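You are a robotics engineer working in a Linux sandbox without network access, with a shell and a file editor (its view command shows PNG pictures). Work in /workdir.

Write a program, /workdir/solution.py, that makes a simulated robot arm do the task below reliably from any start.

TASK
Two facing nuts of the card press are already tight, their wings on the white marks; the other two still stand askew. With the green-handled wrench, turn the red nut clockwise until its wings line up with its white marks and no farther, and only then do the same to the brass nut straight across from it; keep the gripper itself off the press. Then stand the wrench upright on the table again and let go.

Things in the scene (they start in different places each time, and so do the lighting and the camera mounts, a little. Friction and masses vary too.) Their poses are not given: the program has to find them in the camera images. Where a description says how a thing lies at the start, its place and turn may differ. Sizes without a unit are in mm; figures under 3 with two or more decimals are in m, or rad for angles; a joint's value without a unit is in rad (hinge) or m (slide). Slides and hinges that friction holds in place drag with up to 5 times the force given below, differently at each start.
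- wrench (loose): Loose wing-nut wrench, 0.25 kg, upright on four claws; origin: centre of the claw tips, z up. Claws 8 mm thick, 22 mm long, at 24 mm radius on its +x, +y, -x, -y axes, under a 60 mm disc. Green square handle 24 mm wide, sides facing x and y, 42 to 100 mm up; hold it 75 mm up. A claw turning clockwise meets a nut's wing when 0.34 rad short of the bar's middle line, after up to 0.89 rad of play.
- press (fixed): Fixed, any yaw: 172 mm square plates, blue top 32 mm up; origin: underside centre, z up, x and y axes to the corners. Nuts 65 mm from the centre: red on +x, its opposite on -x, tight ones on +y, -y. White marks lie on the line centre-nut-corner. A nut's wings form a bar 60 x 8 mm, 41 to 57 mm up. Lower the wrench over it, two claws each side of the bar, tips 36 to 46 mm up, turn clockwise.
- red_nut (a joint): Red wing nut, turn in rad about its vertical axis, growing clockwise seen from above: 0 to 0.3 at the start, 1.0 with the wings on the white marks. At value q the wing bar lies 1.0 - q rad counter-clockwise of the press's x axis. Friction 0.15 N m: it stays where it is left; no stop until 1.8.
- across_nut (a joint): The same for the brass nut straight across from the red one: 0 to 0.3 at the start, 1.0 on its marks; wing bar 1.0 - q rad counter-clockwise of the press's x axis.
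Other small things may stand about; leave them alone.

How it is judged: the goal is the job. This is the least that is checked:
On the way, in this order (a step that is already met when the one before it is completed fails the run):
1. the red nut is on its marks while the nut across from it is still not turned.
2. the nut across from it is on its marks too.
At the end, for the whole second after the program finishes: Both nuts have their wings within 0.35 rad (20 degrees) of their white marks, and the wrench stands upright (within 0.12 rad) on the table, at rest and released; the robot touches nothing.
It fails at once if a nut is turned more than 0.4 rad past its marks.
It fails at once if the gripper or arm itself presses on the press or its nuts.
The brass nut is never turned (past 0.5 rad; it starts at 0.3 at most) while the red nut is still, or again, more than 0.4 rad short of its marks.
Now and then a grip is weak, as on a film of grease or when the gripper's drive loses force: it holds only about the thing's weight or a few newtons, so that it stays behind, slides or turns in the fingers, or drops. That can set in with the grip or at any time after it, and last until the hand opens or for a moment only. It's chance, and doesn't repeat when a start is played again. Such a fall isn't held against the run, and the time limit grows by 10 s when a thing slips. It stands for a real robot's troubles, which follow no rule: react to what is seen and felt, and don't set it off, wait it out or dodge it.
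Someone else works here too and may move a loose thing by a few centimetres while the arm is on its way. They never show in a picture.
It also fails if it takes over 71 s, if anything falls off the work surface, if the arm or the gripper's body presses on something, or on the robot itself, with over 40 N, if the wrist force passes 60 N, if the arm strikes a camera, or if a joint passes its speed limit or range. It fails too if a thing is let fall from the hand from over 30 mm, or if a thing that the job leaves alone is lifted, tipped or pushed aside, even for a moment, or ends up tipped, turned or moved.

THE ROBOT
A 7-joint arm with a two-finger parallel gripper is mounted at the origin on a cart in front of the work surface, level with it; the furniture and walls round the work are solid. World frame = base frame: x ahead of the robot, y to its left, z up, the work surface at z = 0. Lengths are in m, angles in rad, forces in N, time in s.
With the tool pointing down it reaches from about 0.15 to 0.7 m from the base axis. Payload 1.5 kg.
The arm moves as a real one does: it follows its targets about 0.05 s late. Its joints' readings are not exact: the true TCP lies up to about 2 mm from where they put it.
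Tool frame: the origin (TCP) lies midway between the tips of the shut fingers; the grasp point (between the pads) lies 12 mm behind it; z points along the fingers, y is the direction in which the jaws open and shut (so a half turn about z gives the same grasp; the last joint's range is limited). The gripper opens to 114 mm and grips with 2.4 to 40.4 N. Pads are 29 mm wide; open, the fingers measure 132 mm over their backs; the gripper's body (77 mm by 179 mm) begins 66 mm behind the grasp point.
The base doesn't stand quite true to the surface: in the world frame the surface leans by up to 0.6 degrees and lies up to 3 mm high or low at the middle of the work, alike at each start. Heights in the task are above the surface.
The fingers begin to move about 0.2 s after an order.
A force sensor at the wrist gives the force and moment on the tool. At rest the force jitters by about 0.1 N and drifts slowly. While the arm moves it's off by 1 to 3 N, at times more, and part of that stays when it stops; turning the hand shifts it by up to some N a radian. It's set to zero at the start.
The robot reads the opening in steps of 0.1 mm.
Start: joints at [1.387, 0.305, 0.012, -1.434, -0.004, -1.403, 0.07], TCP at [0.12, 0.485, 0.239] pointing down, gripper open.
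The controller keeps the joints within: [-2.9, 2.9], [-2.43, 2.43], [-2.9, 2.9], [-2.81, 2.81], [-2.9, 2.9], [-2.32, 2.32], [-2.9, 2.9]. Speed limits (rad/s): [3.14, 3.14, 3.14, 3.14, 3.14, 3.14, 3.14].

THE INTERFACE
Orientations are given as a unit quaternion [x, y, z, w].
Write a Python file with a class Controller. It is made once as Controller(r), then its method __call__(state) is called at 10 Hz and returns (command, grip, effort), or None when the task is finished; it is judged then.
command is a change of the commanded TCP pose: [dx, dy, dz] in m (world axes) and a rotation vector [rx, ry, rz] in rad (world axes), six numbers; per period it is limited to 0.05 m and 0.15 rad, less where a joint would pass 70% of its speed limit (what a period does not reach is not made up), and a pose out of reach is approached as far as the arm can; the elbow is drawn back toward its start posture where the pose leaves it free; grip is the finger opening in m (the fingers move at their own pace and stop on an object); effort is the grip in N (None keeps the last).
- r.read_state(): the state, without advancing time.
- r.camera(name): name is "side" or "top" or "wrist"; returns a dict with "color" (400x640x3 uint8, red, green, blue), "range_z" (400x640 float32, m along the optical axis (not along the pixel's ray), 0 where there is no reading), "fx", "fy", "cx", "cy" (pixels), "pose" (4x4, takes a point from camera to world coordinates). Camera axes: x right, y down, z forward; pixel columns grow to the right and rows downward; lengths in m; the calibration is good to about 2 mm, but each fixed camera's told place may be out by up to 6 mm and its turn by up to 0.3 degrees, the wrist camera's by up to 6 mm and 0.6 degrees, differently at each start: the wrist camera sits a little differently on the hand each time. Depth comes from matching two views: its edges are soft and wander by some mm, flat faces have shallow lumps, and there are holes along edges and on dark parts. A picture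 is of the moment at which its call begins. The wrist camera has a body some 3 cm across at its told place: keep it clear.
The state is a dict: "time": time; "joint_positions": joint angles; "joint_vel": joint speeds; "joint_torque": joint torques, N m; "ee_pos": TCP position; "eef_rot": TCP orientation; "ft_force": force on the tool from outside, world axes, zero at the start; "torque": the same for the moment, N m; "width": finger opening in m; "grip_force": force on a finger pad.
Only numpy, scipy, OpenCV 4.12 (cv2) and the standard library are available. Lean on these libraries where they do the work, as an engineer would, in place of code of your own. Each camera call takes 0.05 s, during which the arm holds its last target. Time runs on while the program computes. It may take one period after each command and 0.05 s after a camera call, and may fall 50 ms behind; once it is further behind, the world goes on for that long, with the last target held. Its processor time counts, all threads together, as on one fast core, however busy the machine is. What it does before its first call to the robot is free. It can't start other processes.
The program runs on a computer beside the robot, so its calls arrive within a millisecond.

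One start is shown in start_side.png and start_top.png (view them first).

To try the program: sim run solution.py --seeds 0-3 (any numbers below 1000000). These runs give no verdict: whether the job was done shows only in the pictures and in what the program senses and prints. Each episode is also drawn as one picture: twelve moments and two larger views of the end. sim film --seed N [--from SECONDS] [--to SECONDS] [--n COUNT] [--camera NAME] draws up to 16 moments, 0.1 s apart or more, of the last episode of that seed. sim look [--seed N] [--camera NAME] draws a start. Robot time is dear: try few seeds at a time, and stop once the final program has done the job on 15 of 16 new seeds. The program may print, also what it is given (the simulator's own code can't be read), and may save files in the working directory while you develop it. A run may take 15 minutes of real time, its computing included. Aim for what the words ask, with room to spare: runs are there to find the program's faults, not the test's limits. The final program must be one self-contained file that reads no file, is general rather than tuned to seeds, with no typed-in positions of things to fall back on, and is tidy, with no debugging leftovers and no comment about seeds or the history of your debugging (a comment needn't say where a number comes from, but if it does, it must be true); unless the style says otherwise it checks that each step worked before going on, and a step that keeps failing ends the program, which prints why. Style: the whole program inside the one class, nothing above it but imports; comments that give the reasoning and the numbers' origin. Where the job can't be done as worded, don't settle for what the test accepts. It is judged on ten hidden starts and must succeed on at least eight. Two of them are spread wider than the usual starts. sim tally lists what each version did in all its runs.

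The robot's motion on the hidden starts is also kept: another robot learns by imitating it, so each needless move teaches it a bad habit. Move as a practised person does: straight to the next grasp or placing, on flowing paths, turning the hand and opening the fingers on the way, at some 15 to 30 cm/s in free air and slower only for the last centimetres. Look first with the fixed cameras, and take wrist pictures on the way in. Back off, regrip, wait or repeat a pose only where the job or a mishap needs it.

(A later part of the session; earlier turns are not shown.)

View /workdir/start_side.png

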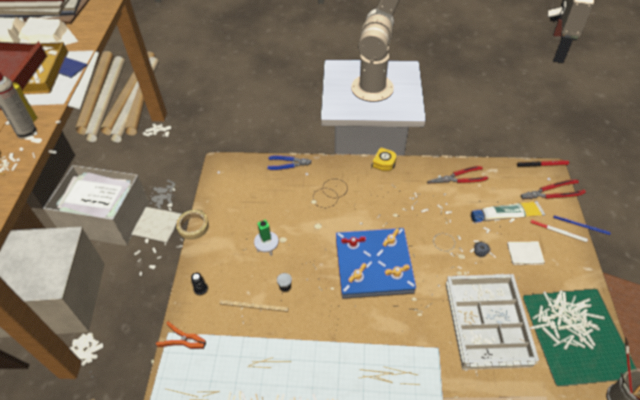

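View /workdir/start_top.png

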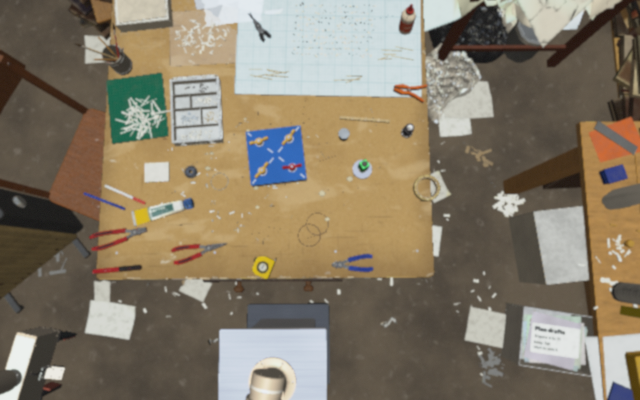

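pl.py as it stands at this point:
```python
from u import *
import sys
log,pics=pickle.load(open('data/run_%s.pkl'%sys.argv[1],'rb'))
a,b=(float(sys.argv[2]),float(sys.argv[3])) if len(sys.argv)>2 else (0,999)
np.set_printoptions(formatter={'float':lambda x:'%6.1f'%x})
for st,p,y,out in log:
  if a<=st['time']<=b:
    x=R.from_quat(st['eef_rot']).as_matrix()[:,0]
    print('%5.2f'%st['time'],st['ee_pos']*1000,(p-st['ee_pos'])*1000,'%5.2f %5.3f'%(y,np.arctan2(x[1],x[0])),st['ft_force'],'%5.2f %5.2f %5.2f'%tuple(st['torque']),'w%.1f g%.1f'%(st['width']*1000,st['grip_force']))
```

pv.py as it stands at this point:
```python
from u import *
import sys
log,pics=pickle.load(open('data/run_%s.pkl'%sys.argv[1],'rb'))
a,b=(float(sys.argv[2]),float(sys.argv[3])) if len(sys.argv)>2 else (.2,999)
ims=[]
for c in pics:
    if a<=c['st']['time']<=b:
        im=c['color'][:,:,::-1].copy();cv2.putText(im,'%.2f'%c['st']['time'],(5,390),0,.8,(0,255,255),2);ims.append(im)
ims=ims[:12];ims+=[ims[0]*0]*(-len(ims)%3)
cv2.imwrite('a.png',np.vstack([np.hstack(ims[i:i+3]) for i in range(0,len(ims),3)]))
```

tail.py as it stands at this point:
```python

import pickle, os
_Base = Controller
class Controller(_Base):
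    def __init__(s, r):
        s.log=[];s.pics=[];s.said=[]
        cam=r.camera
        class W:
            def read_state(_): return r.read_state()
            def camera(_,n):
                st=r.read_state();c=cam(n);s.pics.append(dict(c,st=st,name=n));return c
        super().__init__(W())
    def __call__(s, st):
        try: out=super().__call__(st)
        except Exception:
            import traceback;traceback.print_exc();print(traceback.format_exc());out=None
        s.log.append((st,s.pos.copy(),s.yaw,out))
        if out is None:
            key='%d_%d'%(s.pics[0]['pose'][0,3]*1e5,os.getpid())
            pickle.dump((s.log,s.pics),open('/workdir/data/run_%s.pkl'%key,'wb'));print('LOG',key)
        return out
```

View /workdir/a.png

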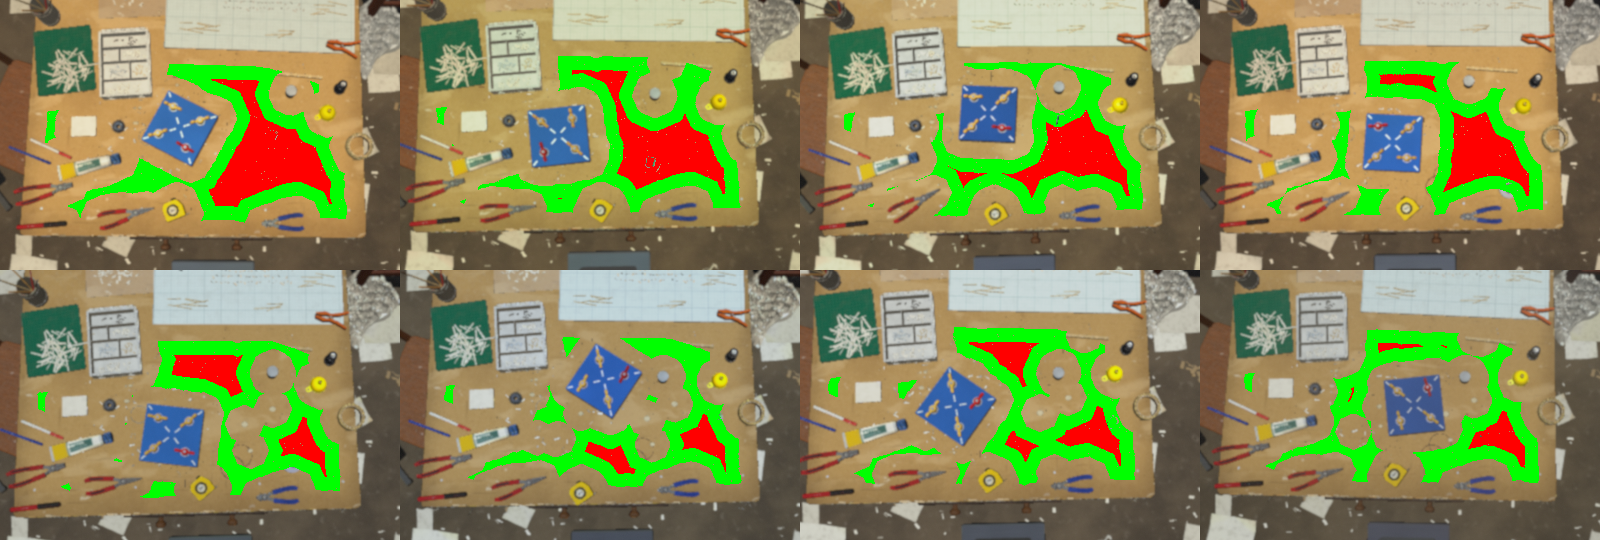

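```bash
cd /workdir; sed -i 's/(hue < 35) \& (sat > 70)/(hue < 35) \& (sat > 50)/' solution.py
cat > tail.py <<'E'

import pickle, os
_Base = Controller
class Controller(_Base):
    def __init__(s, r):
        s.log=[];s.pics=[];s.t0=None;s.on=False;s.over=False;s.g=None
        cam=r.camera
        class W:
            def read_state(_): return r.read_state()
            def camera(_,n):
                st=r.read_state();c=cam(n);s.pics.append(dict(c,st=st,name=n));return c
        super().__init__(W())
    def __call__(s, st):
        try: out=super().__call__(st)
        except Exception:
            import traceback;print(traceback.format_exc());out=None
        if FAULT and out is not None and not s.over:
            kind,cond,dur=FAULT
            if s.held is not None and s.g is None: s.g=st['time']
            if s.t0 is None and s.held is not None:
                T=st['time']-s.g;tips=s.tips();q=s.nut_turn;dp=s.apart(tips,s.press)
                if eval(cond): s.t0=st['time'];print('FAULT',kind,st['time'],tips.round(3))
            if s.t0 is not None:
                if out[1]>0.03 or st['time']-s.t0>dur: s.over=True
                elif kind=='weak': out=(out[0],out[1],2.4)
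                elif kind=='drop': out=(out[0],0.0248,2.4)
        s.log.append((st,s.target[:3].copy(),s.target[3],out))
        if out is None:
            key='%d_%d'%(s.pics[0]['pose'][0,3]*1e5,os.getpid())
            pickle.dump((s.log,s.pics),open('/workdir/data/run_%s.pkl'%key,'wb'));print('LOG',key)
        return out
E
cat > go.sh <<'E'
#!/bin/bash
# go.sh seed fault
f=dev_$1.py; (cat solution.py; echo "FAULT=$2"; cat tail.py) > $f; echo "== $1 $2"; sim run $f --seeds $1 | grep -v "^1 run"; rm $f
E
chmod +x go.sh
./go.sh 0 None; ./go.sh 2 '("drop","T>=0",99)'; ./go.sh 4 '("weak","0.5<q[0]<0.8",99)'; ./go.sh 7 '("drop","T>0.8",.4)'
```

```text
== 0 None
seed 0: ran (20.45 s)
  peaks (forces smoothed over 0.04 s; joint_speed as a share of its limit): {'wrist_N': 6.68, 'joint_speed': 0.38}
  printed:
    [19.1 s] done: red nut seen +0.002 rad from its marks, brass nut seen +0.006 rad from its marks; the wrench stands
    LOG 35821_1487
seed 0 drawn, picture: /workdir/pics/film_21_0.png
== 2 ("drop","T>=0",99)
seed 2: ran (22.25 s)
  peaks (forces smoothed over 0.04 s; joint_speed as a share of its limit): {'wrist_N': 6.97, 'joint_speed': 0.35}; upsets: ['wrench was moved 19 mm at 3.0 s']
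  printed:
    FAULT drop 4.7 [ 0.635 -0.198 -0.001]
    [ 4.8 s] the grip has gone weak
    [ 5.0 s] the wrench is staying behind
    [20.9 s] done: red nut seen +0.011 rad from its marks, brass nut seen +0.011 rad from its marks; the wrench stands
    LOG 34412_1511
seed 2 drawn, picture: /workdir/pics/film_22_2.png
== 4 ("weak","0.5<q[0]<0.8",99)
seed 4: ran (23.7 s)
  peaks (forces smoothed over 0.04 s; joint_speed as a share of its limit): {'wrist_N': 7.72, 'joint_speed': 0.84}
  printed:
    FAULT weak 8.4 [0.477 0.027 0.04 ]
    [ 8.5 s] the handle is turning in the fingers
    [ 8.5 s] gripping the wrench afresh on the nut
    [22.4 s] done: red nut seen +0.007 rad from its marks, brass nut seen -0.010 rad from its marks; the wrench stands
    LOG 35991_1536
seed 4 drawn, picture: /workdir/pics/film_23_4.png
== 7 ("drop","T>0.8",.4)
seed 7: ran (11.16 s, 0.06 s of it while the program computed)
  peaks (forces smoothed over 0.04 s; joint_speed as a share of its limit): {'wrist_N': 7.61, 'joint_speed': 0.33}
  printed:
    FAULT drop 6.35 [ 0.53  -0.308  0.078]
    [ 6.5 s] the grip has gone weak
    [ 6.5 s] setting the wrench down to grip it afresh
    [ 7.2 s] the wrench left the fingers
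    [ 9.8 s] stopping: fallen [ 0.53899262 -0.18691757  0.05949836] [ 0.17823094  0.95554462 -0.23487915] 0.868
    LOG 35875_1560
seed 7 drawn, picture: /workdir/pics/film_24_7.png
```

```bash
cd /workdir; python pl.py 35991_1536 8.1 12.5; python pl.py 35875_1560 6.2 8.5; python pv.py 35875_1560 6 11; python pl.py 35821_1487 4 19.5 | cut -c1-140
```

View /workdir/a.png

```text
 8.10 [ 474.4   27.5  102.5] [   0.3    2.0    0.6]  0.01 0.141 [   1.4   -0.5   -3.1] -0.04 -0.34  0.03 w23.9 g40.0
 8.20 [ 474.9   27.6  102.7] [  -0.2    2.0    0.4] -0.07 0.074 [   1.8   -0.8   -3.1] -0.06 -0.36  0.56 w24.0 g40.0
 8.30 [ 474.9   28.0  102.8] [  -0.2    1.8    0.4] -0.16 -0.005 [   1.5    0.6   -2.0] -0.03 -0.27  0.56 w24.0 g40.0
 8.40 [ 474.9   28.1  102.8] [  -0.2    1.8    0.4] -0.24 -0.092 [   0.4    0.1   -2.8] -0.05 -0.26  0.57 w24.0 g40.0
 8.50 [ 474.0   28.8  102.6] [   0.7    1.1   -1.3] -0.29 -0.201 [  -0.8    0.3   -1.7] -0.06 -0.06  0.07 w26.7 g2.4
 8.65 [ 474.0   28.6  102.1] [   0.7    1.3   -2.8] -0.29 -0.266 [   0.8   -0.0   -1.1] -0.06 -0.06  0.10 w27.8 g2.4
 8.75 [ 474.5   28.7  100.9] [   0.2    1.2   -3.5] -0.29 -0.286 [   0.2    0.1   -1.7] -0.08  0.03  0.10 w28.3 g2.4
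 8.85 [ 474.6   28.8  100.0] [   0.1    1.1   -4.5] -0.29 -0.289 [  -0.4    0.1   -1.0] -0.08  0.06  0.11 w28.3 g2.4
 8.95 [ 475.2   29.2   98.1] [  -0.5    0.7   -4.5] -0.29 -0.290 [   0.2    0.4   -1.3] -0.03  0.08  0.09 w28.3 g2.4
 9.05 [ 476.2   29.1   97.3] [  -1.4    0.9   -1.8] -0.29 -0.290 [  -1.2    0.1    5.0] -0.11  0.18  0.04 w28.4 g2.4
 9.15 [ 476.8   28.7   96.8] [  -2.0    1.3    0.5] -0.29 -0.291 [  -0.3    0.6    5.2]  0.03  0.10  0.04 w28.4 g2.4
 9.25 [ 476.5   28.8   96.7] [  -1.7    1.1    0.6] -0.29 -0.291 [   0.3    0.3    4.9] -0.02 -0.02  0.04 w28.4 g2.4
 9.35 [ 476.4   29.0   96.7] [  -1.7    1.0    0.5] -0.29 -0.285 [  -0.2   -0.3    3.9] -0.10 -0.05  0.20 w27.1 g40.0
 9.45 [ 476.4   28.9   96.8] [  -1.7    1.0    0.5] -0.29 -0.286 [   0.0   -0.3    2.2] -0.12 -0.03  0.25 w27.2 g40.0
 9.55 [ 475.6   28.8   96.4] [  -0.9    1.2    0.9] -0.29 -0.305 [   0.4    0.2    0.2] -0.02 -0.01 -0.03 w34.2 g0.0
 9.65 [ 475.5   29.1   96.8] [  -0.7    0.8    0.5] -0.29 -0.299 [   0.5    0.1    0.2]  0.00 -0.00  0.00 w45.0 g0.0
 9.80 [ 475.4   29.2   97.7] [  -0.5    0.7   -0.4] -0.27 -0.294 [   0.5   -0.0    0.2] -0.02 -0.01  0.00 w55.4 g0.0
 9.95 [ 475.4   29.5   98.1] [   0.2    0.2   -0.8] -0.21 -0.280 [   0.1    0.0    0.1]  0.01 -0.02 -0.01 w56.0 g0.0
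10.05 [ 475.6   29.7   98.1] [   0.9   -0.3   -0.6] -0.12 -0.240 [  -0.8    0.4   -0.3]  0.00 -0.01 -0.00 w56.0 g0.0
10.15 [ 476.3   29.8   98.1] [   0.8   -0.6   -0.4] -0.07 -0.165 [  -0.3    0.4    0.0] -0.00 -0.00  0.01 w56.0 g0.0
10.25 [ 477.1   29.5   98.1] [   0.3   -0.4   -0.5] -0.05 -0.087 [   0.4    0.8   -0.1] -0.02 -0.02 -0.01 w56.0 g0.0
10.35 [ 477.4   29.0   98.1] [  -0.1    0.1   -0.5] -0.05 -0.055 [   0.1    0.6   -0.4] -0.01 -0.02  0.00 w56.0 g0.0
10.45 [ 477.4   28.4   98.0] [  -0.1    0.7   -0.4] -0.05 -0.050 [  -0.1    0.1    0.0] -0.03 -0.01 -0.01 w49.1 g0.0
10.55 [ 477.4   28.8   98.0] [  -0.0    0.4   -0.3] -0.05 -0.050 [  -0.1    0.4    0.1]  0.01 -0.00  0.00 w38.2 g0.0
10.65 [ 477.3   28.9   97.9] [  -0.0    0.3   -0.2] -0.05 -0.051 [  -0.0    0.3   -0.0] -0.01 -0.02 -0.00 w27.0 g0.0
10.75 [ 477.3   28.9   97.9] [  -0.1    0.3   -0.0] -0.07 -0.052 [  -0.0    0.4    0.1] -0.02  0.01  0.00 w23.9 g40.0
10.85 [ 477.3   28.9   97.9] [  -0.1    0.3    0.6] -0.12 -0.060 [  -0.0    0.5    0.3] -0.00 -0.03  0.03 w23.9 g40.0
10.95 [ 477.2   29.0   98.0] [  -0.2    0.2    1.4] -0.20 -0.076 [   1.5   -0.1   -2.7] -0.05 -0.24  0.57 w23.9 g40.0
11.05 [ 477.1   29.2   98.4] [  -0.3    0.1    1.9] -0.28 -0.134 [   2.3    0.3   -5.7] -0.30 -0.56  0.57 w23.9 g40.0
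11.15 [ 476.9   29.0   99.2] [  -0.2    0.3    2.0] -0.35 -0.213 [   3.9   -0.7   -5.9] -0.21 -0.83  0.57 w23.9 g40.0
11.25 [ 476.7   28.8  100.6] [  -0.2    0.5    1.5] -0.43 -0.292 [   3.3   -0.5   -6.4] -0.22 -0.80  0.58 w23.9 g40.0
11.35 [ 476.5   28.7  102.0] [  -0.2    0.8    1.0] -0.52 -0.371 [   2.7   -0.7   -6.7] -0.27 -0.78  0.59 w23.9 g40.0
11.45 [ 476.4   28.5  103.0] [  -0.2    1.0    0.6] -0.59 -0.453 [   4.0    0.2   -6.5] -0.24 -0.79  0.58 w23.9 g40.0
11.55 [ 476.2   28.4  103.8] [  -0.1    1.1   -0.0] -0.61 -0.529 [   3.3   -0.3   -6.5] -0.27 -0.79  0.58 w23.9 g40.0
11.65 [ 476.2   28.4  104.2] [   0.0    1.1   -0.4] -0.61 -0.574 [   4.0   -0.7   -7.1] -0.31 -0.83  0.57 w23.9 g40.0
11.75 [ 476.2   28.2  104.5] [   0.0    1.3   -0.7] -0.59 -0.596 [   3.9   -0.2   -6.0] -0.18 -0.84  0.57 w23.9 g40.0
11.85 [ 476.2   28.1  104.5] [  -0.0    1.4   -0.7] -0.54 -0.598 [   3.6   -0.9   -5.3] -0.32 -0.83  0.48 w23.9 g40.0
11.95 [ 475.5   27.5  104.4] [   0.7    2.0   -0.6] -0.46 -0.581 [   1.6   -1.0   -0.9] -0.28 -0.32  0.03 w23.9 g40.0
12.05 [ 475.5   28.8  103.6] [   0.7    0.7    3.5] -0.36 -0.517 [   0.8   -1.2   -2.1] -0.30 -0.19  0.02 w23.9 g40.0
12.15 [ 475.2   30.5  104.3] [   1.0   -1.0   10.9] -0.28 -0.425 [  -0.3    0.4   -2.0]  0.02  0.02  0.02 w23.9 g40.0
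12.25 [ 473.4   30.6  108.6] [   2.8   -1.2   14.7] -0.23 -0.331 [   0.5    1.5   -3.0] -0.01 -0.00  0.00 w23.9 g40.0
12.35 [ 470.3   30.0  116.3] [   5.9   -0.5   15.2] -0.21 -0.265 [   0.3    0.1   -1.5] -0.03  0.07 -0.00 w23.9 g40.0
12.50 [ 474.1   29.8  124.8] [   2.9    0.3   14.8] -0.19 -0.226 [   0.4   -0.3   -2.6] -0.02 -0.12  0.00 w23.9 g40.0
 6.25 [ 521.6 -330.5  137.7] [   8.9   41.0   -1.8]  0.46 0.471 [  -0.7    0.9   -1.3] -0.02  0.01  0.01 w24.6 g40.0
 6.35 [ 529.3 -307.7  139.4] [   5.9   44.7   -3.5]  0.44 0.455 [   0.8   -2.2   -1.6] -0.23 -0.11  0.01 w24.6 g40.0
 6.45 [ 533.1 -277.7  139.0] [   4.5   28.0   -6.6]  0.43 0.439 [   0.4    0.4   -2.5] -0.02  0.01 -0.00 w24.0 g2.4
 6.60 [ 541.2 -256.5  137.3] [  -3.6    6.8  -15.3]  0.43 0.436 [   1.5   -3.2   -3.9] -0.44 -0.18 -0.01 w24.8 g2.3
 6.70 [ 538.3 -250.7  131.7] [  -0.7    1.0  -22.7]  0.43 0.424 [  -1.2    0.2   -0.5]  0.07  0.07 -0.01 w24.9 g0.1
 6.80 [ 540.7 -250.3  122.2] [  -3.1    0.7  -26.2]  0.43 0.429 [  -0.4   -1.4    1.2] -0.04  0.02  0.00 w24.8 g0.0
 6.90 [ 539.6 -251.6  107.8] [  -2.0    1.9  -24.8]  0.43 0.427 [  -0.0   -0.1   -0.0]  0.01 -0.00 -0.01 w24.8 g0.0
 7.00 [ 538.3 -251.9   93.2] [  -0.6    2.2  -20.5]  0.43 0.426 [  -0.0   -0.3    0.0] -0.01 -0.02  0.01 w24.8 g0.0
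 7.10 [ 537.7 -251.5   80.0] [  -0.1    1.8  -12.9]  0.43 0.427 [  -0.5    0.2    0.4]  0.00 -0.01  0.00 w17.9 g0.0
 7.20 [ 537.9 -250.6   71.3] [  -0.2    0.9   -6.9]  0.43 0.428 [  -0.3   -0.3   -0.0]  0.02  0.01  0.01 w7.0 g0.0
 7.30 [ 538.4 -250.1   67.3] [  -0.7    0.4   -2.8]  0.43 0.430 [   0.2   -0.1    0.4]  0.01  0.00 -0.01 w0.9 g0.0
 7.40 [ 538.7 -249.6   66.0] [  -1.1   -0.1   -1.5]  0.43 0.431 [  -0.2    0.0   -0.0]  0.00  0.00  0.00 w0.4 g0.0
 7.50 [ 539.1 -249.2   65.7] [  -1.5   -0.5   -1.2]  0.43 0.432 [  -0.2   -0.1    0.1] -0.01 -0.02 -0.01 w7.4 g0.0
 7.60 [ 539.3 -248.6   65.3] [  -1.6   -1.1   -0.9]  0.43 0.433 [   0.0    0.1    0.3] -0.01  0.00 -0.00 w18.3 g0.0
 7.70 [ 539.0 -249.0   64.9] [  -1.3   -0.7   -0.5]  0.43 0.432 [   0.1    0.1    0.3]  0.01 -0.02  0.00 w29.5 g0.0
 7.80 [ 538.5 -249.6   64.6] [  -0.9   -0.1   -0.2]  0.43 0.431 [   0.1    0.0    0.3]  0.00  0.01  0.00 w40.7 g0.0
 7.95 [ 538.1 -249.9   64.2] [  -0.4    0.3    4.1]  0.43 0.430 [  -0.0   -0.1    0.1]  0.01 -0.01 -0.00 w54.6 g0.0
 8.10 [ 536.6 -249.5   65.3] [   1.0   -0.2   14.8]  0.43 0.430 [  -0.4    0.3   -0.3] -0.00  0.02 -0.01 w55.9 g0.0
 8.20 [ 534.1 -248.5   72.3] [   3.6   -1.2   27.2]  0.43 0.430 [  -0.1    0.2   -1.5] -0.01  0.01 -0.01 w56.0 g0.0
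 8.30 [ 534.4 -248.7   89.2] [   3.2   -1.0   29.9]  0.43 0.430 [  -0.0   -0.2   -0.7]  0.02 -0.00  0.01 w56.0 g0.0
 8.40 [ 537.0 -249.9  110.2] [   0.6    0.2   28.5]  0.43 0.430 [   0.1   -0.2   -0.6] -0.03 -0.06 -0.00 w56.0 g0.0
 8.50 [ 536.5 -249.6  129.9] [   1.2   -0.1   28.2]  0.43 0.430 [  -0.2    0.3   -0.1] -0.00  0.00  0.02 w56.0 g0.0
 4.00 [ 593.5 -197.8  102.4] [  -3.9   -2.8  -24.7] -0.39 -0.393 [  -0.4   -0.1   -0.2] -0.03 -0.01 -0.02 w56.0 g0.0
 4.10 [ 593.7 -197.6   88.1] [  -4.1   -3.0  -21.7] -0.39 -0.392 [   0.7   -1.1    0.0] -0.06 -0.01  0.00 w56.0 g0.0
 4.20 [ 593.7 -197.9   75.0] [  -4.0   -2.8  -12.4] -0.39 -0.392 [   1.0   -1.1    0.5] -0.02 -0.03 -0.01 w56.0 g0.0
 4.30 [ 593.0 -198.4   66.6] [  -3.3   -2.2   -3.9] -0.39 -0.393 [   0.5   -0.6   -0.5] -0.03 -0.01 -0.00 w56.0 g0.0
 4.40 [ 592.3 -199.6   63.5] [  -2.7   -1.0   -0.9] -0.39 -0.394 [   0.1   -0.4   -0.3] -0.04 -0.03 -0.01 w49.1 g0.0
 4.50 [ 590.7 -200.6   61.0] [  -1.1   -0.1    1.7] -0.39 -0.395 [   0.6   -0.6   -0.5] -0.05 -0.02 -0.00 w38.2 g0.0
 4.60 [ 589.9 -201.2   60.9] [  -0.2    0.6    1.8] -0.39 -0.395 [   0.5   -0.5   -0.1] -0.03 -0.02 -0.01 w27.0 g0.0
 4.70 [ 589.3 -201.2   61.4] [   0.3    0.6    4.8] -0.39 -0.396 [   0.1   -0.7   -2.5] -0.03 -0.01  0.01 w23.9 g40.0
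 4.80 [ 589.2 -201.1   63.8] [   0.4    0.5   13.0] -0.39 -0.395 [   0.1   -0.7   -3.0] -0.02 -0.01 -0.01 w23.9 g40.0
 4.90 [ 586.9 -200.1   70.4] [   2.8   -0.5   24.0] -0.39 -0.395 [   0.6   -1.1   -3.1] -0.04 -0.01 -0.01 w23.9 g40.0
 5.00 [ 586.0 -199.5   85.1] [   3.6   -1.1   27.1] -0.39 -0.394 [   1.1   -1.2   -3.1] -0.02 -0.01 -0.01 w23.9 g40.0
 5.15 [ 589.3 -199.9  104.2] [  -0.2    3.1   25.6] -0.38 -0.394 [  -1.0   -0.4   -5.2]  0.07 -0.05 -0.00 w23.9 g40.0
 5.25 [ 586.8 -198.8  122.1] [   0.9   13.3   18.4] -0.35 -0.389 [   0.3   -2.2   -1.9] -0.02 -0.02  0.00 w23.9 g40.0
 5.35 [ 587.9 -196.6  138.0] [  -2.4   30.0    6.0] -0.29 -0.371 [   1.3   -3.0   -1.0] -0.32 -0.11 -0.02 w23.9 g40.0
 5.45 [ 586.2 -179.6  146.8] [  -3.9   39.5   -2.8] -0.21 -0.324 [  -0.4   -1.8   -1.0] -0.17  0.01  0.00 w23.9 g40.0
 5.55 [ 586.6 -155.7  148.2] [  -7.6   42.0   -4.3] -0.13 -0.253 [   1.2   -1.1   -0.4] -0.15 -0.13 -0.01 w23.9 g40.0
 5.65 [ 581.1 -125.6  147.7] [  -5.2   38.4   -3.7] -0.05 -0.171 [  -1.2   -0.4   -1.5] -0.02  0.09  0.01 w23.9 g40.0
 5.75 [ 579.2  -96.6  147.7] [  -6.5   35.8   -3.7]  0.02 -0.087 [   0.8   -1.5   -1.4] -0.02 -0.02 -0.00 w23.9 g40.0
 5.90 [ 577.5  -77.4  147.4] [  -8.1   43.0   -3.4]  0.09 -0.006 [   2.8   -3.7   -2.0] -0.27 -0.29  0.03 w23.9 g40.0
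 6.00 [ 569.3  -56.3  147.9] [  -3.0   48.4   -3.9]  0.15 0.050 [  -0.4   -1.5   -1.1] -0.26  0.24 -0.01 w23.9 g40.0
 6.10 [ 570.8  -19.7  147.1] [  -7.8   38.2   -3.1]  0.21 0.123 [   2.4    0.6   -1.3] -0.06 -0.18 -0.01 w23.9 g40.0
 6.20 [ 565.8    6.7  147.3] [  -5.0   30.6   -3.3]  0.25 0.192 [  -0.0   -0.7   -1.8] -0.04 -0.02 -0.02 w23.9 g40.0
 6.30 [ 562.3   30.4  147.2] [  -2.9   18.3   -3.2]  0.28 0.242 [  -1.0   -0.1   -2.3]  0.20  0.02 -0.01 w23.9 g40.0
 6.40 [ 562.7   45.9  147.0] [  -3.7    6.5   -3.0]  0.29 0.273 [   1.0    0.9   -3.0]  0.11 -0.12 -0.02 w23.9 g40.0
 6.55 [ 560.0   49.8  146.6] [  -0.9    2.2   -6.1]  0.29 0.285 [  -0.0   -1.2   -2.4] -0.10 -0.01 -0.01 w23.9 g40.0
 6.65 [ 560.0   49.1  145.3] [  -0.9    2.8  -11.7]  0.29 0.283 [   0.7   -0.5   -2.5] -0.05 -0.02 -0.01 w23.9 g40.0
 6.75 [ 560.5   48.7  141.8] [  -1.4    3.2  -15.2]  0.29 0.282 [   0.4   -1.0   -1.4] -0.07 -0.02 -0.02 w23.9 g40.0
 6.85 [ 560.3   50.6  134.1] [  -1.2    1.4  -14.4]  0.29 0.283 [   1.1   -0.3   -1.7] -0.00 -0.03  0.00 w23.9 g40.0
 6.95 [ 560.0   51.9  126.1] [  -0.9   -0.0  -13.4]  0.29 0.285 [   0.1   -0.3   -1.9] -0.02 -0.02  0.01 w23.9 g40.0
 7.05 [ 559.8   53.0  118.3] [  -0.7   -1.1  -12.5]  0.29 0.287 [   0.3   -0.6   -1.9] -0.02  0.01 -0.00 w23.9 g40.0
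 7.15 [ 559.7   53.7  110.7] [  -0.6   -1.7   -8.4]  0.29 0.288 [   0.7    0.2   -1.5] -0.00 -0.02 -0.00 w23.9 g40.0
 7.25 [ 559.8   54.0  104.9] [  -0.7   -2.1   -2.6]  0.27 0.288 [   0.3   -0.0   -3.2] -0.01 -0.04 -0.01 w23.9 g40.0
 7.35 [ 560.0   54.0  103.2] [  -0.9   -2.1   -0.8]  0.21 0.278 [   0.7   -0.2   -2.2]  0.00 -0.02  0.00 w23.9 g40.0
 7.45 [ 559.4   53.3  102.9] [  -0.2   -1.4   -0.6]  0.12 0.237 [   0.1    0.3   -2.4] -0.03 -0.01  0.01 w23.9 g40.0
 7.55 [ 558.3   52.5  102.1] [   0.9   -0.6    0.3]  0.03 0.162 [   1.0   -0.1   -2.5] -0.04 -0.01  0.00 w23.9 g40.0
 7.65 [ 557.2   51.8  101.4] [   2.0    0.1    0.9] -0.05 0.074 [  -0.3   -0.9   -2.6] -0.05 -0.01 -0.00 w23.9 g40.0
 7.75 [ 557.5   52.0  101.4] [   1.6   -0.2    1.0] -0.14 -0.013 [  -0.2   -0.2   -2.0] -0.03 -0.00  0.01 w23.9 g40.0
 7.85 [ 558.7   51.7  101.6] [   0.5    0.1    0.7] -0.23 -0.099 [   2.1   -0.6   -2.2] -0.13 -0.32  0.03 w23.9 g40.0
 7.95 [ 559.8   50.9  102.1] [  -0.7    0.9    0.2] -0.32 -0.178 [   2.4   -1.0   -3.2] -0.13 -0.50  0.33 w23.9 g40.0
 8.05 [ 559.8   51.1  102.1] [  -0.7    0.7    0.2] -0.40 -0.247 [   1.7   -0.9   -3.7] -0.07 -0.43  0.65 w23.9 g40.0
 8.15 [ 559.9   51.2  102.1] [  -0.8    0.6    0.2] -0.49 -0.333 [   1.4   -2.3   -3.1] -0.28 -0.46  0.65 w23.9 g40.0
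 8.25 [ 560.0   51.0  102.2] [  -0.9    0.8    0.2] -0.58 -0.422 [   2.3   -1.8   -3.0] -0.19 -0.45  0.66 w23.9 g40.0
 8.35 [ 560.1   51.0  102.2] [  -1.0    0.8    0.2] -0.67 -0.508 [   1.7   -2.7   -2.7] -0.27 -0.51  0.68 w23.9 g40.0
 8.45 [ 560.1   50.8  102.2] [  -1.0    0.9    0.2] -0.75 -0.596 [   1.6   -1.8   -2.9] -0.25 -0.49  0.67 w23.9 g40.0
 8.55 [ 560.2   50.7  102.2] [  -1.1    1.0    0.2] -0.85 -0.683 [   2.6   -2.1   -3.4] -0.30 -0.50  0.66 w23.9 g40.0
 8.65 [ 560.3   50.6  102.2] [  -1.2    1.1    0.2] -0.92 -0.774 [   2.4   -3.1   -3.8] -0.28 -0.51  0.65 w23.9 g40.0
 8.75 [ 560.3   50.5  102.2] [  -1.2    1.3    0.2] -0.95 -0.858 [   3.2   -1.7   -3.0] -0.31 -0.54  0.65 w23.9 g40.0
 8.85 [ 560.3   50.4  102.2] [  -1.2    1.3    0.2] -0.95 -0.907 [   2.1   -1.7   -3.5] -0.32 -0.50  0.65 w23.9 g40.0
 8.95 [ 560.3   50.3  102.2] [  -1.2    1.4    0.2] -0.93 -0.928 [   2.5   -2.4   -2.9] -0.38 -0.66  0.65 w23.9 g40.0
 9.05 [ 560.4   50.2  102.1] [  -1.4    1.6    0.3] -0.88 -0.931 [   2.2   -2.0    1.2] -0.23 -0.53  0.63 w23.9 g40.0
 9.15 [ 560.2   50.1  101.9] [  -1.1    1.6    0.5] -0.80 -0.917 [   1.9   -2.6   -2.1] -0.47 -0.27  0.02 w23.9 g40.0
 9.25 [ 559.3   51.1  101.2] [  -0.3    0.6    4.4] -0.70 -0.851 [   0.7   -2.1   -2.1] -0.36 -0.09  0.02 w23.9 g40.0
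 9.35 [ 558.9   52.7  102.2] [   0.2   -0.9   11.5] -0.61 -0.760 [   0.9   -1.8   -3.2] -0.28 -0.08  0.01 w23.9 g40.0
 9.45 [ 557.5   53.9  107.1] [   1.6   -2.2   14.7] -0.56 -0.668 [   0.8   -0.6   -1.8] -0.05 -0.08 -0.01 w23.9 g40.0
 9.55 [ 554.4   53.6  114.6] [   4.7   -1.9   15.4] -0.55 -0.602 [   0.4   -0.7   -3.0] -0.06  0.01 -0.01 w23.9 g40.0
 9.70 [ 557.5   53.4  123.3] [   2.6   -1.3   14.9] -0.53 -0.563 [   1.6   -0.3   -3.5] -0.04 -0.16  0.00 w23.9 g40.0
 9.80 [ 557.2   53.3  133.5] [   5.8   -0.3    7.9] -0.47 -0.540 [   0.2   -0.6   -2.0] -0.03  0.01  0.00 w23.9 g40.0
 9.90 [ 560.5   54.0  141.0] [   7.4    0.6    0.4] -0.37 -0.504 [  -0.4   -0.3   -2.1] -0.04 -0.02  0.00 w23.9 g40.0
10.00 [ 566.0   55.8  144.5] [   7.8    0.7   -3.1] -0.25 -0.424 [   0.2    0.5   -2.6] -0.05 -0.01 -0.01 w23.9 g40.0
10.10 [ 571.1   57.6  146.1] [   8.6    0.9   -4.8] -0.13 -0.314 [   1.0   -0.5   -2.3] -0.04  0.01 -0.01 w23.9 g40.0
10.20 [ 576.4   59.4  146.4] [   9.2    1.0   -5.1] -0.02 -0.191 [  -0.2    0.3   -3.0] -0.07 -0.00 -0.01 w23.9 g40.0
10.30 [ 582.3   61.2  146.5] [   9.2    1.1   -5.2]  0.10 -0.071 [   0.5   -1.0   -1.8] -0.05 -0.03 -0.03 w23.9 g40.0
10.40 [ 588.1   63.1  146.6] [   9.2    1.1   -5.2]  0.22 0.047 [  -0.1    0.1   -1.9] -0.03 -0.02 -0.00 w23.9 g40.0
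10.50 [ 594.0   65.0  146.6] [   9.2    1.1   -5.3]  0.34 0.166 [   0.6   -0.9   -1.4] -0.04 -0.01  0.01 w23.9 g40.0
10.60 [ 599.8   66.9  146.6] [   9.2    1.2   -5.3]  0.46 0.284 [   0.8   -0.9   -2.3] -0.03 -0.01  0.00 w23.9 g40.0
10.70 [ 605.7   68.8  146.7] [   9.2    1.2   -5.3]  0.57 0.402 [   1.3   -1.0   -1.0] -0.01 -0.01 -0.01 w23.9 g40.0
10.80 [ 611.6   70.7  146.7] [   9.2    1.2   -5.3]  0.69 0.520 [  -0.8   -1.5   -2.0] -0.01 -0.01  0.01 w23.9 g40.0
10.90 [ 617.5   72.6  146.7] [   9.2    1.2   -5.3]  0.81 0.638 [   1.0   -0.9   -2.7] -0.01 -0.03  0.00 w23.9 g40.0
11.00 [ 623.3   74.5  146.7] [   9.2    1.3   -5.4]  0.93 0.756 [   0.3   -0.4   -2.8] -0.02 -0.00 -0.01 w23.9 g40.0
11.10 [ 629.2   76.4  146.7] [   9.2    1.3   -5.4]  1.05 0.874 [   0.2   -1.0   -2.8] -0.01  0.01  0.00 w23.9 g40.0
11.20 [ 635.2   77.9  146.7] [   9.2    1.7   -5.4]  1.17 0.992 [  -1.0    1.1   -3.0]  0.02  0.00  0.01 w23.9 g40.0
11.30 [ 641.2   78.6  146.8] [   9.0    2.9   -5.4]  1.28 1.108 [  -0.7   -0.6   -1.8]  0.03  0.01  0.00 w23.9 g40.0
11.40 [ 647.1   80.1  146.7] [   9.0    3.4   -5.4]  1.40 1.225 [   0.1   -0.5   -3.0]  0.00  0.01  0.00 w23.9 g40.0
11.50 [ 653.1   81.6  146.7] [   8.9    3.8   -5.4]  1.52 1.343 [  -0.1   -0.3   -4.2] -0.01  0.01 -0.01 w23.9 g40.0
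11.60 [ 659.0   83.3  146.8] [   8.9    4.0   -5.4]  1.64 1.461 [  -0.7   -0.1   -2.2]  0.00  0.02  0.01 w23.9 g40.0
11.70 [ 664.9   85.1  146.8] [   8.8    4.2   -5.4]  1.76 1.579 [  -0.6   -0.7   -1.8] -0.00 -0.00 -0.01 w23.9 g40.0
11.80 [ 670.8   87.0  146.8] [   7.8    3.7   -5.4]  1.85 1.697 [  -0.6   -0.0   -2.0]  0.00  0.02 -0.01 w23.9 g40.0
11.95 [ 674.3   88.3  147.0] [   7.1    2.9   -9.5]  1.91 1.802 [  -1.3   -1.3   -2.3] -0.10  0.31 -0.01 w23.9 g40.0
12.05 [ 681.9   90.2  145.1] [   0.4    1.1  -15.4]  1.93 1.881 [   2.2    1.0   -2.8]  0.09 -0.32  0.01 w23.9 g40.0
12.15 [ 681.2   89.7  139.8] [   1.1    1.6  -17.8]  1.93 1.920 [  -1.2   -0.5   -2.3] -0.06  0.23 -0.01 w23.9 g40.0
12.25 [ 686.2   90.8  131.1] [  -3.9    0.5  -17.0]  1.93 1.930 [   1.7    1.5   -2.3]  0.10 -0.24 -0.00 w23.9 g40.0
12.35 [ 682.0   89.7  121.3] [   0.3    1.6  -14.9]  1.93 1.932 [  -1.3    0.2   -2.7] -0.06  0.21 -0.01 w23.9 g40.0
12.45 [ 684.2   90.4  111.9] [  -1.9    0.9   -9.5]  1.93 1.933 [  -1.3    0.2   -1.7] -0.01  0.03 -0.02 w23.9 g40.0
12.55 [ 682.7   90.3  105.0] [  -0.4    1.0   -2.5]  1.91 1.934 [  -0.6    0.7   -2.2]  0.03  0.03  0.02 w23.9 g40.0
12.65 [ 681.5   90.5  102.5] [   0.8    0.8   -0.0]  1.86 1.925 [  -0.3    0.2   -2.4] -0.00  0.01 -0.00 w23.9 g40.0
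12.75 [ 682.7   91.7  101.7] [  -0.4   -0.4    0.8]  1.77 1.886 [   0.1    0.0   -1.8]  0.04 -0.12  0.02 w23.9 g40.0
12.85 [ 679.7   91.6  100.8] [   2.6   -0.3    1.6]  1.68 1.814 [  -0.9    0.0   -2.3] -0.00  0.04  0.01 w23.9 g40.0
12.95 [ 679.6   91.8  100.8] [   2.7   -0.5    1.7]  1.60 1.729 [  -0.3   -0.5   -1.8]  0.00  0.00  0.00 w23.9 g40.0
13.05 [ 681.3   92.7  100.9] [   1.0   -1.3    1.6]  1.51 1.643 [   0.2   -0.5   -2.3] -0.03 -0.07 -0.01 w23.9 g40.0
13.15 [ 683.0   92.8  101.3] [  -0.7   -1.5    1.2]  1.42 1.558 [   2.4   -0.7   -2.8] -0.13 -0.50  0.04 w23.9 g40.0
13.25 [ 684.1   91.9  101.7] [  -1.8   -0.6    0.7]  1.34 1.480 [   2.3   -0.2   -2.9] -0.11 -0.67  0.38 w23.9 g40.0
13.35 [ 684.3   91.9  101.8] [  -2.0   -0.6    0.7]  1.25 1.395 [   3.0   -0.6   -2.6] -0.13 -0.64  0.29 w23.9 g40.0
13.45 [ 684.4   91.7  101.8] [  -2.1   -0.4    0.7]  1.16 1.309 [   2.4    0.2   -2.0] -0.14 -0.69  0.29 w23.9 g40.0
13.55 [ 684.6   91.6  101.8] [  -2.3   -0.3    0.7]  1.08 1.222 [   2.6   -0.1   -3.0] -0.17 -0.73  0.29 w23.9 g40.0
13.65 [ 684.7   91.4  101.8] [  -2.4   -0.1    0.7]  0.99 1.135 [   2.5   -0.8   -3.4] -0.20 -0.78  0.31 w23.9 g40.0
13.75 [ 684.9   91.2  101.8] [  -2.6    0.1    0.7]  0.90 1.049 [   3.1   -0.4   -2.9] -0.22 -0.81  0.28 w23.9 g40.0
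13.85 [ 685.0   91.0  101.8] [  -2.7    0.3    0.7]  0.82 0.962 [   2.9   -0.8   -2.6] -0.24 -0.82  0.29 w23.9 g40.0
13.95 [ 685.0   90.8  101.8] [  -2.7    0.6    0.7]  0.73 0.875 [   2.5   -1.1   -2.6] -0.28 -0.85  0.30 w23.9 g40.0
14.05 [ 685.1   90.5  101.8] [  -2.8    0.8    0.6]  0.66 0.786 [   3.2   -0.7   -2.8] -0.31 -0.85  0.29 w23.9 g40.0
14.15 [ 685.0   90.3  101.9] [  -2.7    1.0    0.6]  0.63 0.708 [   3.3   -0.4   -2.8] -0.34 -0.82  0.28 w23.9 g40.0
14.25 [ 685.0   90.1  101.9] [  -2.7    1.2    0.5]  0.63 0.663 [   3.5   -1.6   -3.0] -0.41 -0.82  0.27 w23.9 g40.0
14.35 [ 684.4   89.9  102.1] [  -2.1    1.4    0.3]  0.65 0.647 [   3.4   -2.2   -2.7] -0.58 -0.79  0.25 w23.9 g40.0
14.45 [ 683.5   89.6  102.3] [  -1.2    1.7    0.2]  0.70 0.648 [   3.1   -2.6   -2.3] -0.70 -0.71  0.16 w23.9 g40.0
14.55 [ 681.5   89.4  101.8] [   0.8    1.9    0.7]  0.78 0.676 [   0.8   -2.2   -2.4] -0.53 -0.09  0.06 w23.9 g40.0
14.65 [ 681.5   90.9  101.2] [   0.8    0.4    4.4]  0.88 0.746 [   0.4   -2.4   -1.9] -0.56 -0.11  0.06 w23.9 g40.0
14.75 [ 681.4   92.7  100.6] [   0.9   -1.4   12.9]  0.97 0.837 [   0.4   -1.6   -2.8] -0.35 -0.06  0.05 w23.9 g40.0
14.85 [ 680.1   93.9  103.4] [   2.2   -2.6   18.1]  1.02 0.927 [   0.2   -1.1   -3.9] -0.35 -0.16  0.04 w23.9 g40.0
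14.95 [ 678.8   94.6  110.9] [   3.5   -3.3   18.5]  1.03 0.990 [  -0.3   -1.3   -2.6] -0.23 -0.05  0.03 w23.9 g40.0
15.10 [ 679.4   95.5  119.8] [   1.8   -7.7   17.5]  1.03 1.026 [  -0.4    0.7   -2.8] -0.02  0.02  0.01 w23.9 g40.0
15.20 [ 680.0   94.8  130.3] [  -2.3  -17.8   10.2]  1.03 1.038 [   0.4   -0.3   -2.6] -0.02 -0.03  0.01 w23.9 g40.0
15.30 [ 680.0   90.7  139.8] [  -7.9  -31.7    0.7]  1.03 1.044 [  -0.2    1.8   -2.3]  0.19 -0.04  0.01 w23.9 g40.0
15.40 [ 676.5   73.8  143.5] [ -12.3  -39.9   -3.1]  1.03 1.042 [   0.4    0.5   -1.1]  0.08  0.01 -0.00 w23.9 g40.0
15.50 [ 669.7   51.1  143.1] [ -13.5  -42.4   -2.7]  1.03 1.041 [   0.7    0.7   -1.6]  0.11 -0.03  0.01 w23.9 g40.0
15.60 [ 661.3   23.2  143.5] [ -13.1  -39.5   -3.1]  1.03 1.038 [   1.1   -0.8   -2.0] -0.01  0.01 -0.00 w23.9 g40.0
15.70 [ 653.6   -4.2  143.7] [ -13.2  -37.3   -3.2]  1.03 1.035 [   0.3   -0.0   -2.1] -0.00  0.01  0.01 w23.9 g40.0
15.85 [ 646.7  -30.6  143.3] [ -14.3  -36.0   -2.8]  1.03 1.024 [   1.7    2.6   -2.7]  0.22 -0.12  0.00 w23.9 g40.0
15.95 [ 637.4  -46.0  142.7] [ -13.0  -45.8   -2.2]  1.03 1.034 [   0.2    3.1   -2.9]  0.27  0.02 -0.08 w23.9 g40.0
16.05 [ 629.3  -76.5  143.0] [ -12.9  -40.5   -2.6]  1.03 1.031 [   0.6   -1.2   -2.1] -0.04  0.00  0.01 w23.9 g40.0
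16.15 [ 622.3 -105.3  143.2] [ -13.9  -36.9   -2.8]  1.03 1.033 [   1.0   -0.8   -3.0] -0.16  0.00 -0.00 w23.9 g40.0
16.25 [ 614.4 -129.1  143.2] [ -14.0  -38.2   -2.7]  1.03 1.035 [   0.6   -0.8   -2.4]  0.01 -0.00 -0.00 w23.9 g40.0
16.35 [ 606.6 -153.2  143.2] [ -11.8  -32.1   -2.7]  1.03 1.038 [   0.4   -0.8   -2.4] -0.01  0.01  0.01 w23.9 g40.0
16.45 [ 599.1 -177.2  143.2] [  -7.7  -18.9   -2.7]  1.03 1.034 [  -1.4   -1.5   -2.3] -0.05 -0.01 -0.01 w23.9 g40.0
16.55 [ 592.9 -194.9  143.3] [  -2.7   -4.8   -2.8]  1.03 1.028 [  -0.8   -1.4   -2.5] -0.20  0.03 -0.02 w23.9 g40.0
16.70 [ 590.3 -198.0  142.7] [  -0.0   -1.6   -6.0]  1.03 1.032 [  -1.3    0.4   -1.8] -0.04  0.16  0.01 w23.9 g40.0
16.80 [ 593.2 -194.3  141.2] [  -2.9   -5.2  -15.7]  1.03 1.042 [   1.0    2.6   -1.7]  0.29 -0.10  0.02 w23.9 g40.0
16.90 [ 594.0 -197.5  135.8] [  -3.7   -2.1  -24.3]  1.03 1.040 [   1.5   -0.1   -0.9] -0.04 -0.09 -0.00 w23.9 g40.0
17.00 [ 591.7 -198.7  122.0] [  -1.4   -0.8  -24.6]  1.03 1.038 [  -0.0   -0.3   -2.3] -0.02  0.02 -0.00 w23.9 g40.0
17.10 [ 589.6 -199.2  107.2] [   0.6   -0.3  -23.8]  1.03 1.036 [   0.3    0.1   -1.6]  0.02  0.06  0.02 w23.9 g40.0
17.20 [ 590.0 -199.8   93.0] [   0.3    0.2  -20.9]  1.03 1.035 [   0.5   -0.6   -2.6] -0.02 -0.01  0.02 w23.9 g40.0
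17.30 [ 590.3 -200.2   79.9] [  -0.1    0.6  -13.5]  1.03 1.035 [  -0.8    0.4   -2.4] -0.01 -0.00  0.00 w23.9 g40.0
17.40 [ 590.3 -200.4   70.4] [  -0.1    0.9   -6.0]  1.03 1.034 [  -0.3    0.1   -3.0]  0.01 -0.00 -0.01 w23.9 g40.0
17.50 [ 590.4 -200.6   66.3] [  -0.2    1.0   -3.9]  1.03 1.034 [   0.0    0.0   -2.7] -0.01  0.00  0.03 w23.9 g40.0
17.60 [ 590.8 -200.6   64.5] [  -0.6    1.1   -4.1]  1.03 1.034 [   0.0    0.2   -2.9] -0.01  0.00  0.01 w23.9 g40.0
17.70 [ 591.1 -200.4   62.3] [  -0.8    0.9   -3.8]  1.03 1.035 [  -0.4    0.1   -2.3]  0.02 -0.00 -0.01 w23.9 g40.0
17.80 [ 591.1 -200.3   61.2] [  -0.8    0.7   -1.4]  1.03 1.035 [   0.1    0.5    2.7] -0.04  0.03 -0.02 w23.9 g40.0
17.90 [ 591.1 -200.2   61.2] [  -0.8    0.6    0.0]  1.03 1.035 [  -0.3   -0.0    2.5] -0.19  0.03  0.00 w23.9 g40.0
18.00 [ 591.1 -200.3   61.2] [  -0.8    0.7    0.0]  1.03 1.035 [   0.0    0.4    3.1] -0.02 -0.01 -0.01 w23.9 g40.0
18.10 [ 591.1 -200.2   61.2] [  -0.8    0.7    0.0]  1.03 1.035 [   0.0    0.0    2.8] -0.11  0.01 -0.01 w23.9 g40.0
18.20 [ 591.1 -200.2   61.2] [  -0.8    0.7    0.0]  1.03 1.035 [   0.4    0.0    2.6] -0.11 -0.09  0.00 w23.9 g40.0
18.30 [ 589.2 -199.4   61.0] [   1.1   -0.1    0.2]  1.03 1.038 [   0.6   -0.1    0.6]  0.01 -0.00  0.01 w30.8 g0.0
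18.40 [ 588.9 -199.2   60.9] [   1.4   -0.4    3.5]  1.03 1.038 [   0.1    0.0    0.3] -0.02  0.01  0.00 w41.6 g0.0
18.50 [ 589.9 -199.2   60.8] [   0.4   -0.3   13.2]  1.03 1.037 [   0.0   -0.1    0.0]  0.01 -0.01  0.02 w52.4 g0.0
18.60 [ 587.2 -198.4   64.5] [   3.0   -1.2   25.5]  1.03 1.036 [  -1.0    0.7   -1.2] -0.01  0.00  0.01 w55.6 g0.0
18.70 [ 587.9 -199.0   78.5] [   2.4   -0.6   27.4]  1.03 1.035 [   0.6   -0.3   -0.6] -0.01 -0.01  0.00 w56.0 g0.0
18.80 [ 590.4 -200.0   96.2] [  -0.1    0.4   25.7]  1.03 1.034 [   0.1    1.1    0.8] -0.01 -0.01  0.00 w56.0 g0.0
18.90 [ 590.1 -199.9  112.4] [   0.1    0.4   19.1]  1.03 1.034 [   0.4    0.4   -0.1] -0.01 -0.01 -0.01 w56.0 g0.0
19.00 [ 590.8 -200.3  126.0] [  -0.5    0.7    8.7]  1.03 1.034 [   0.1   -0.9    0.1] -0.02 -0.03  0.02 w56.0 g0.0
19.10 [ 590.6 -200.3  133.0] [  -0.3    0.7    1.7]  1.03 1.034 [   0.0   -0.0    0.5] -0.00 -0.01  0.00 w56.0 g0.0
```

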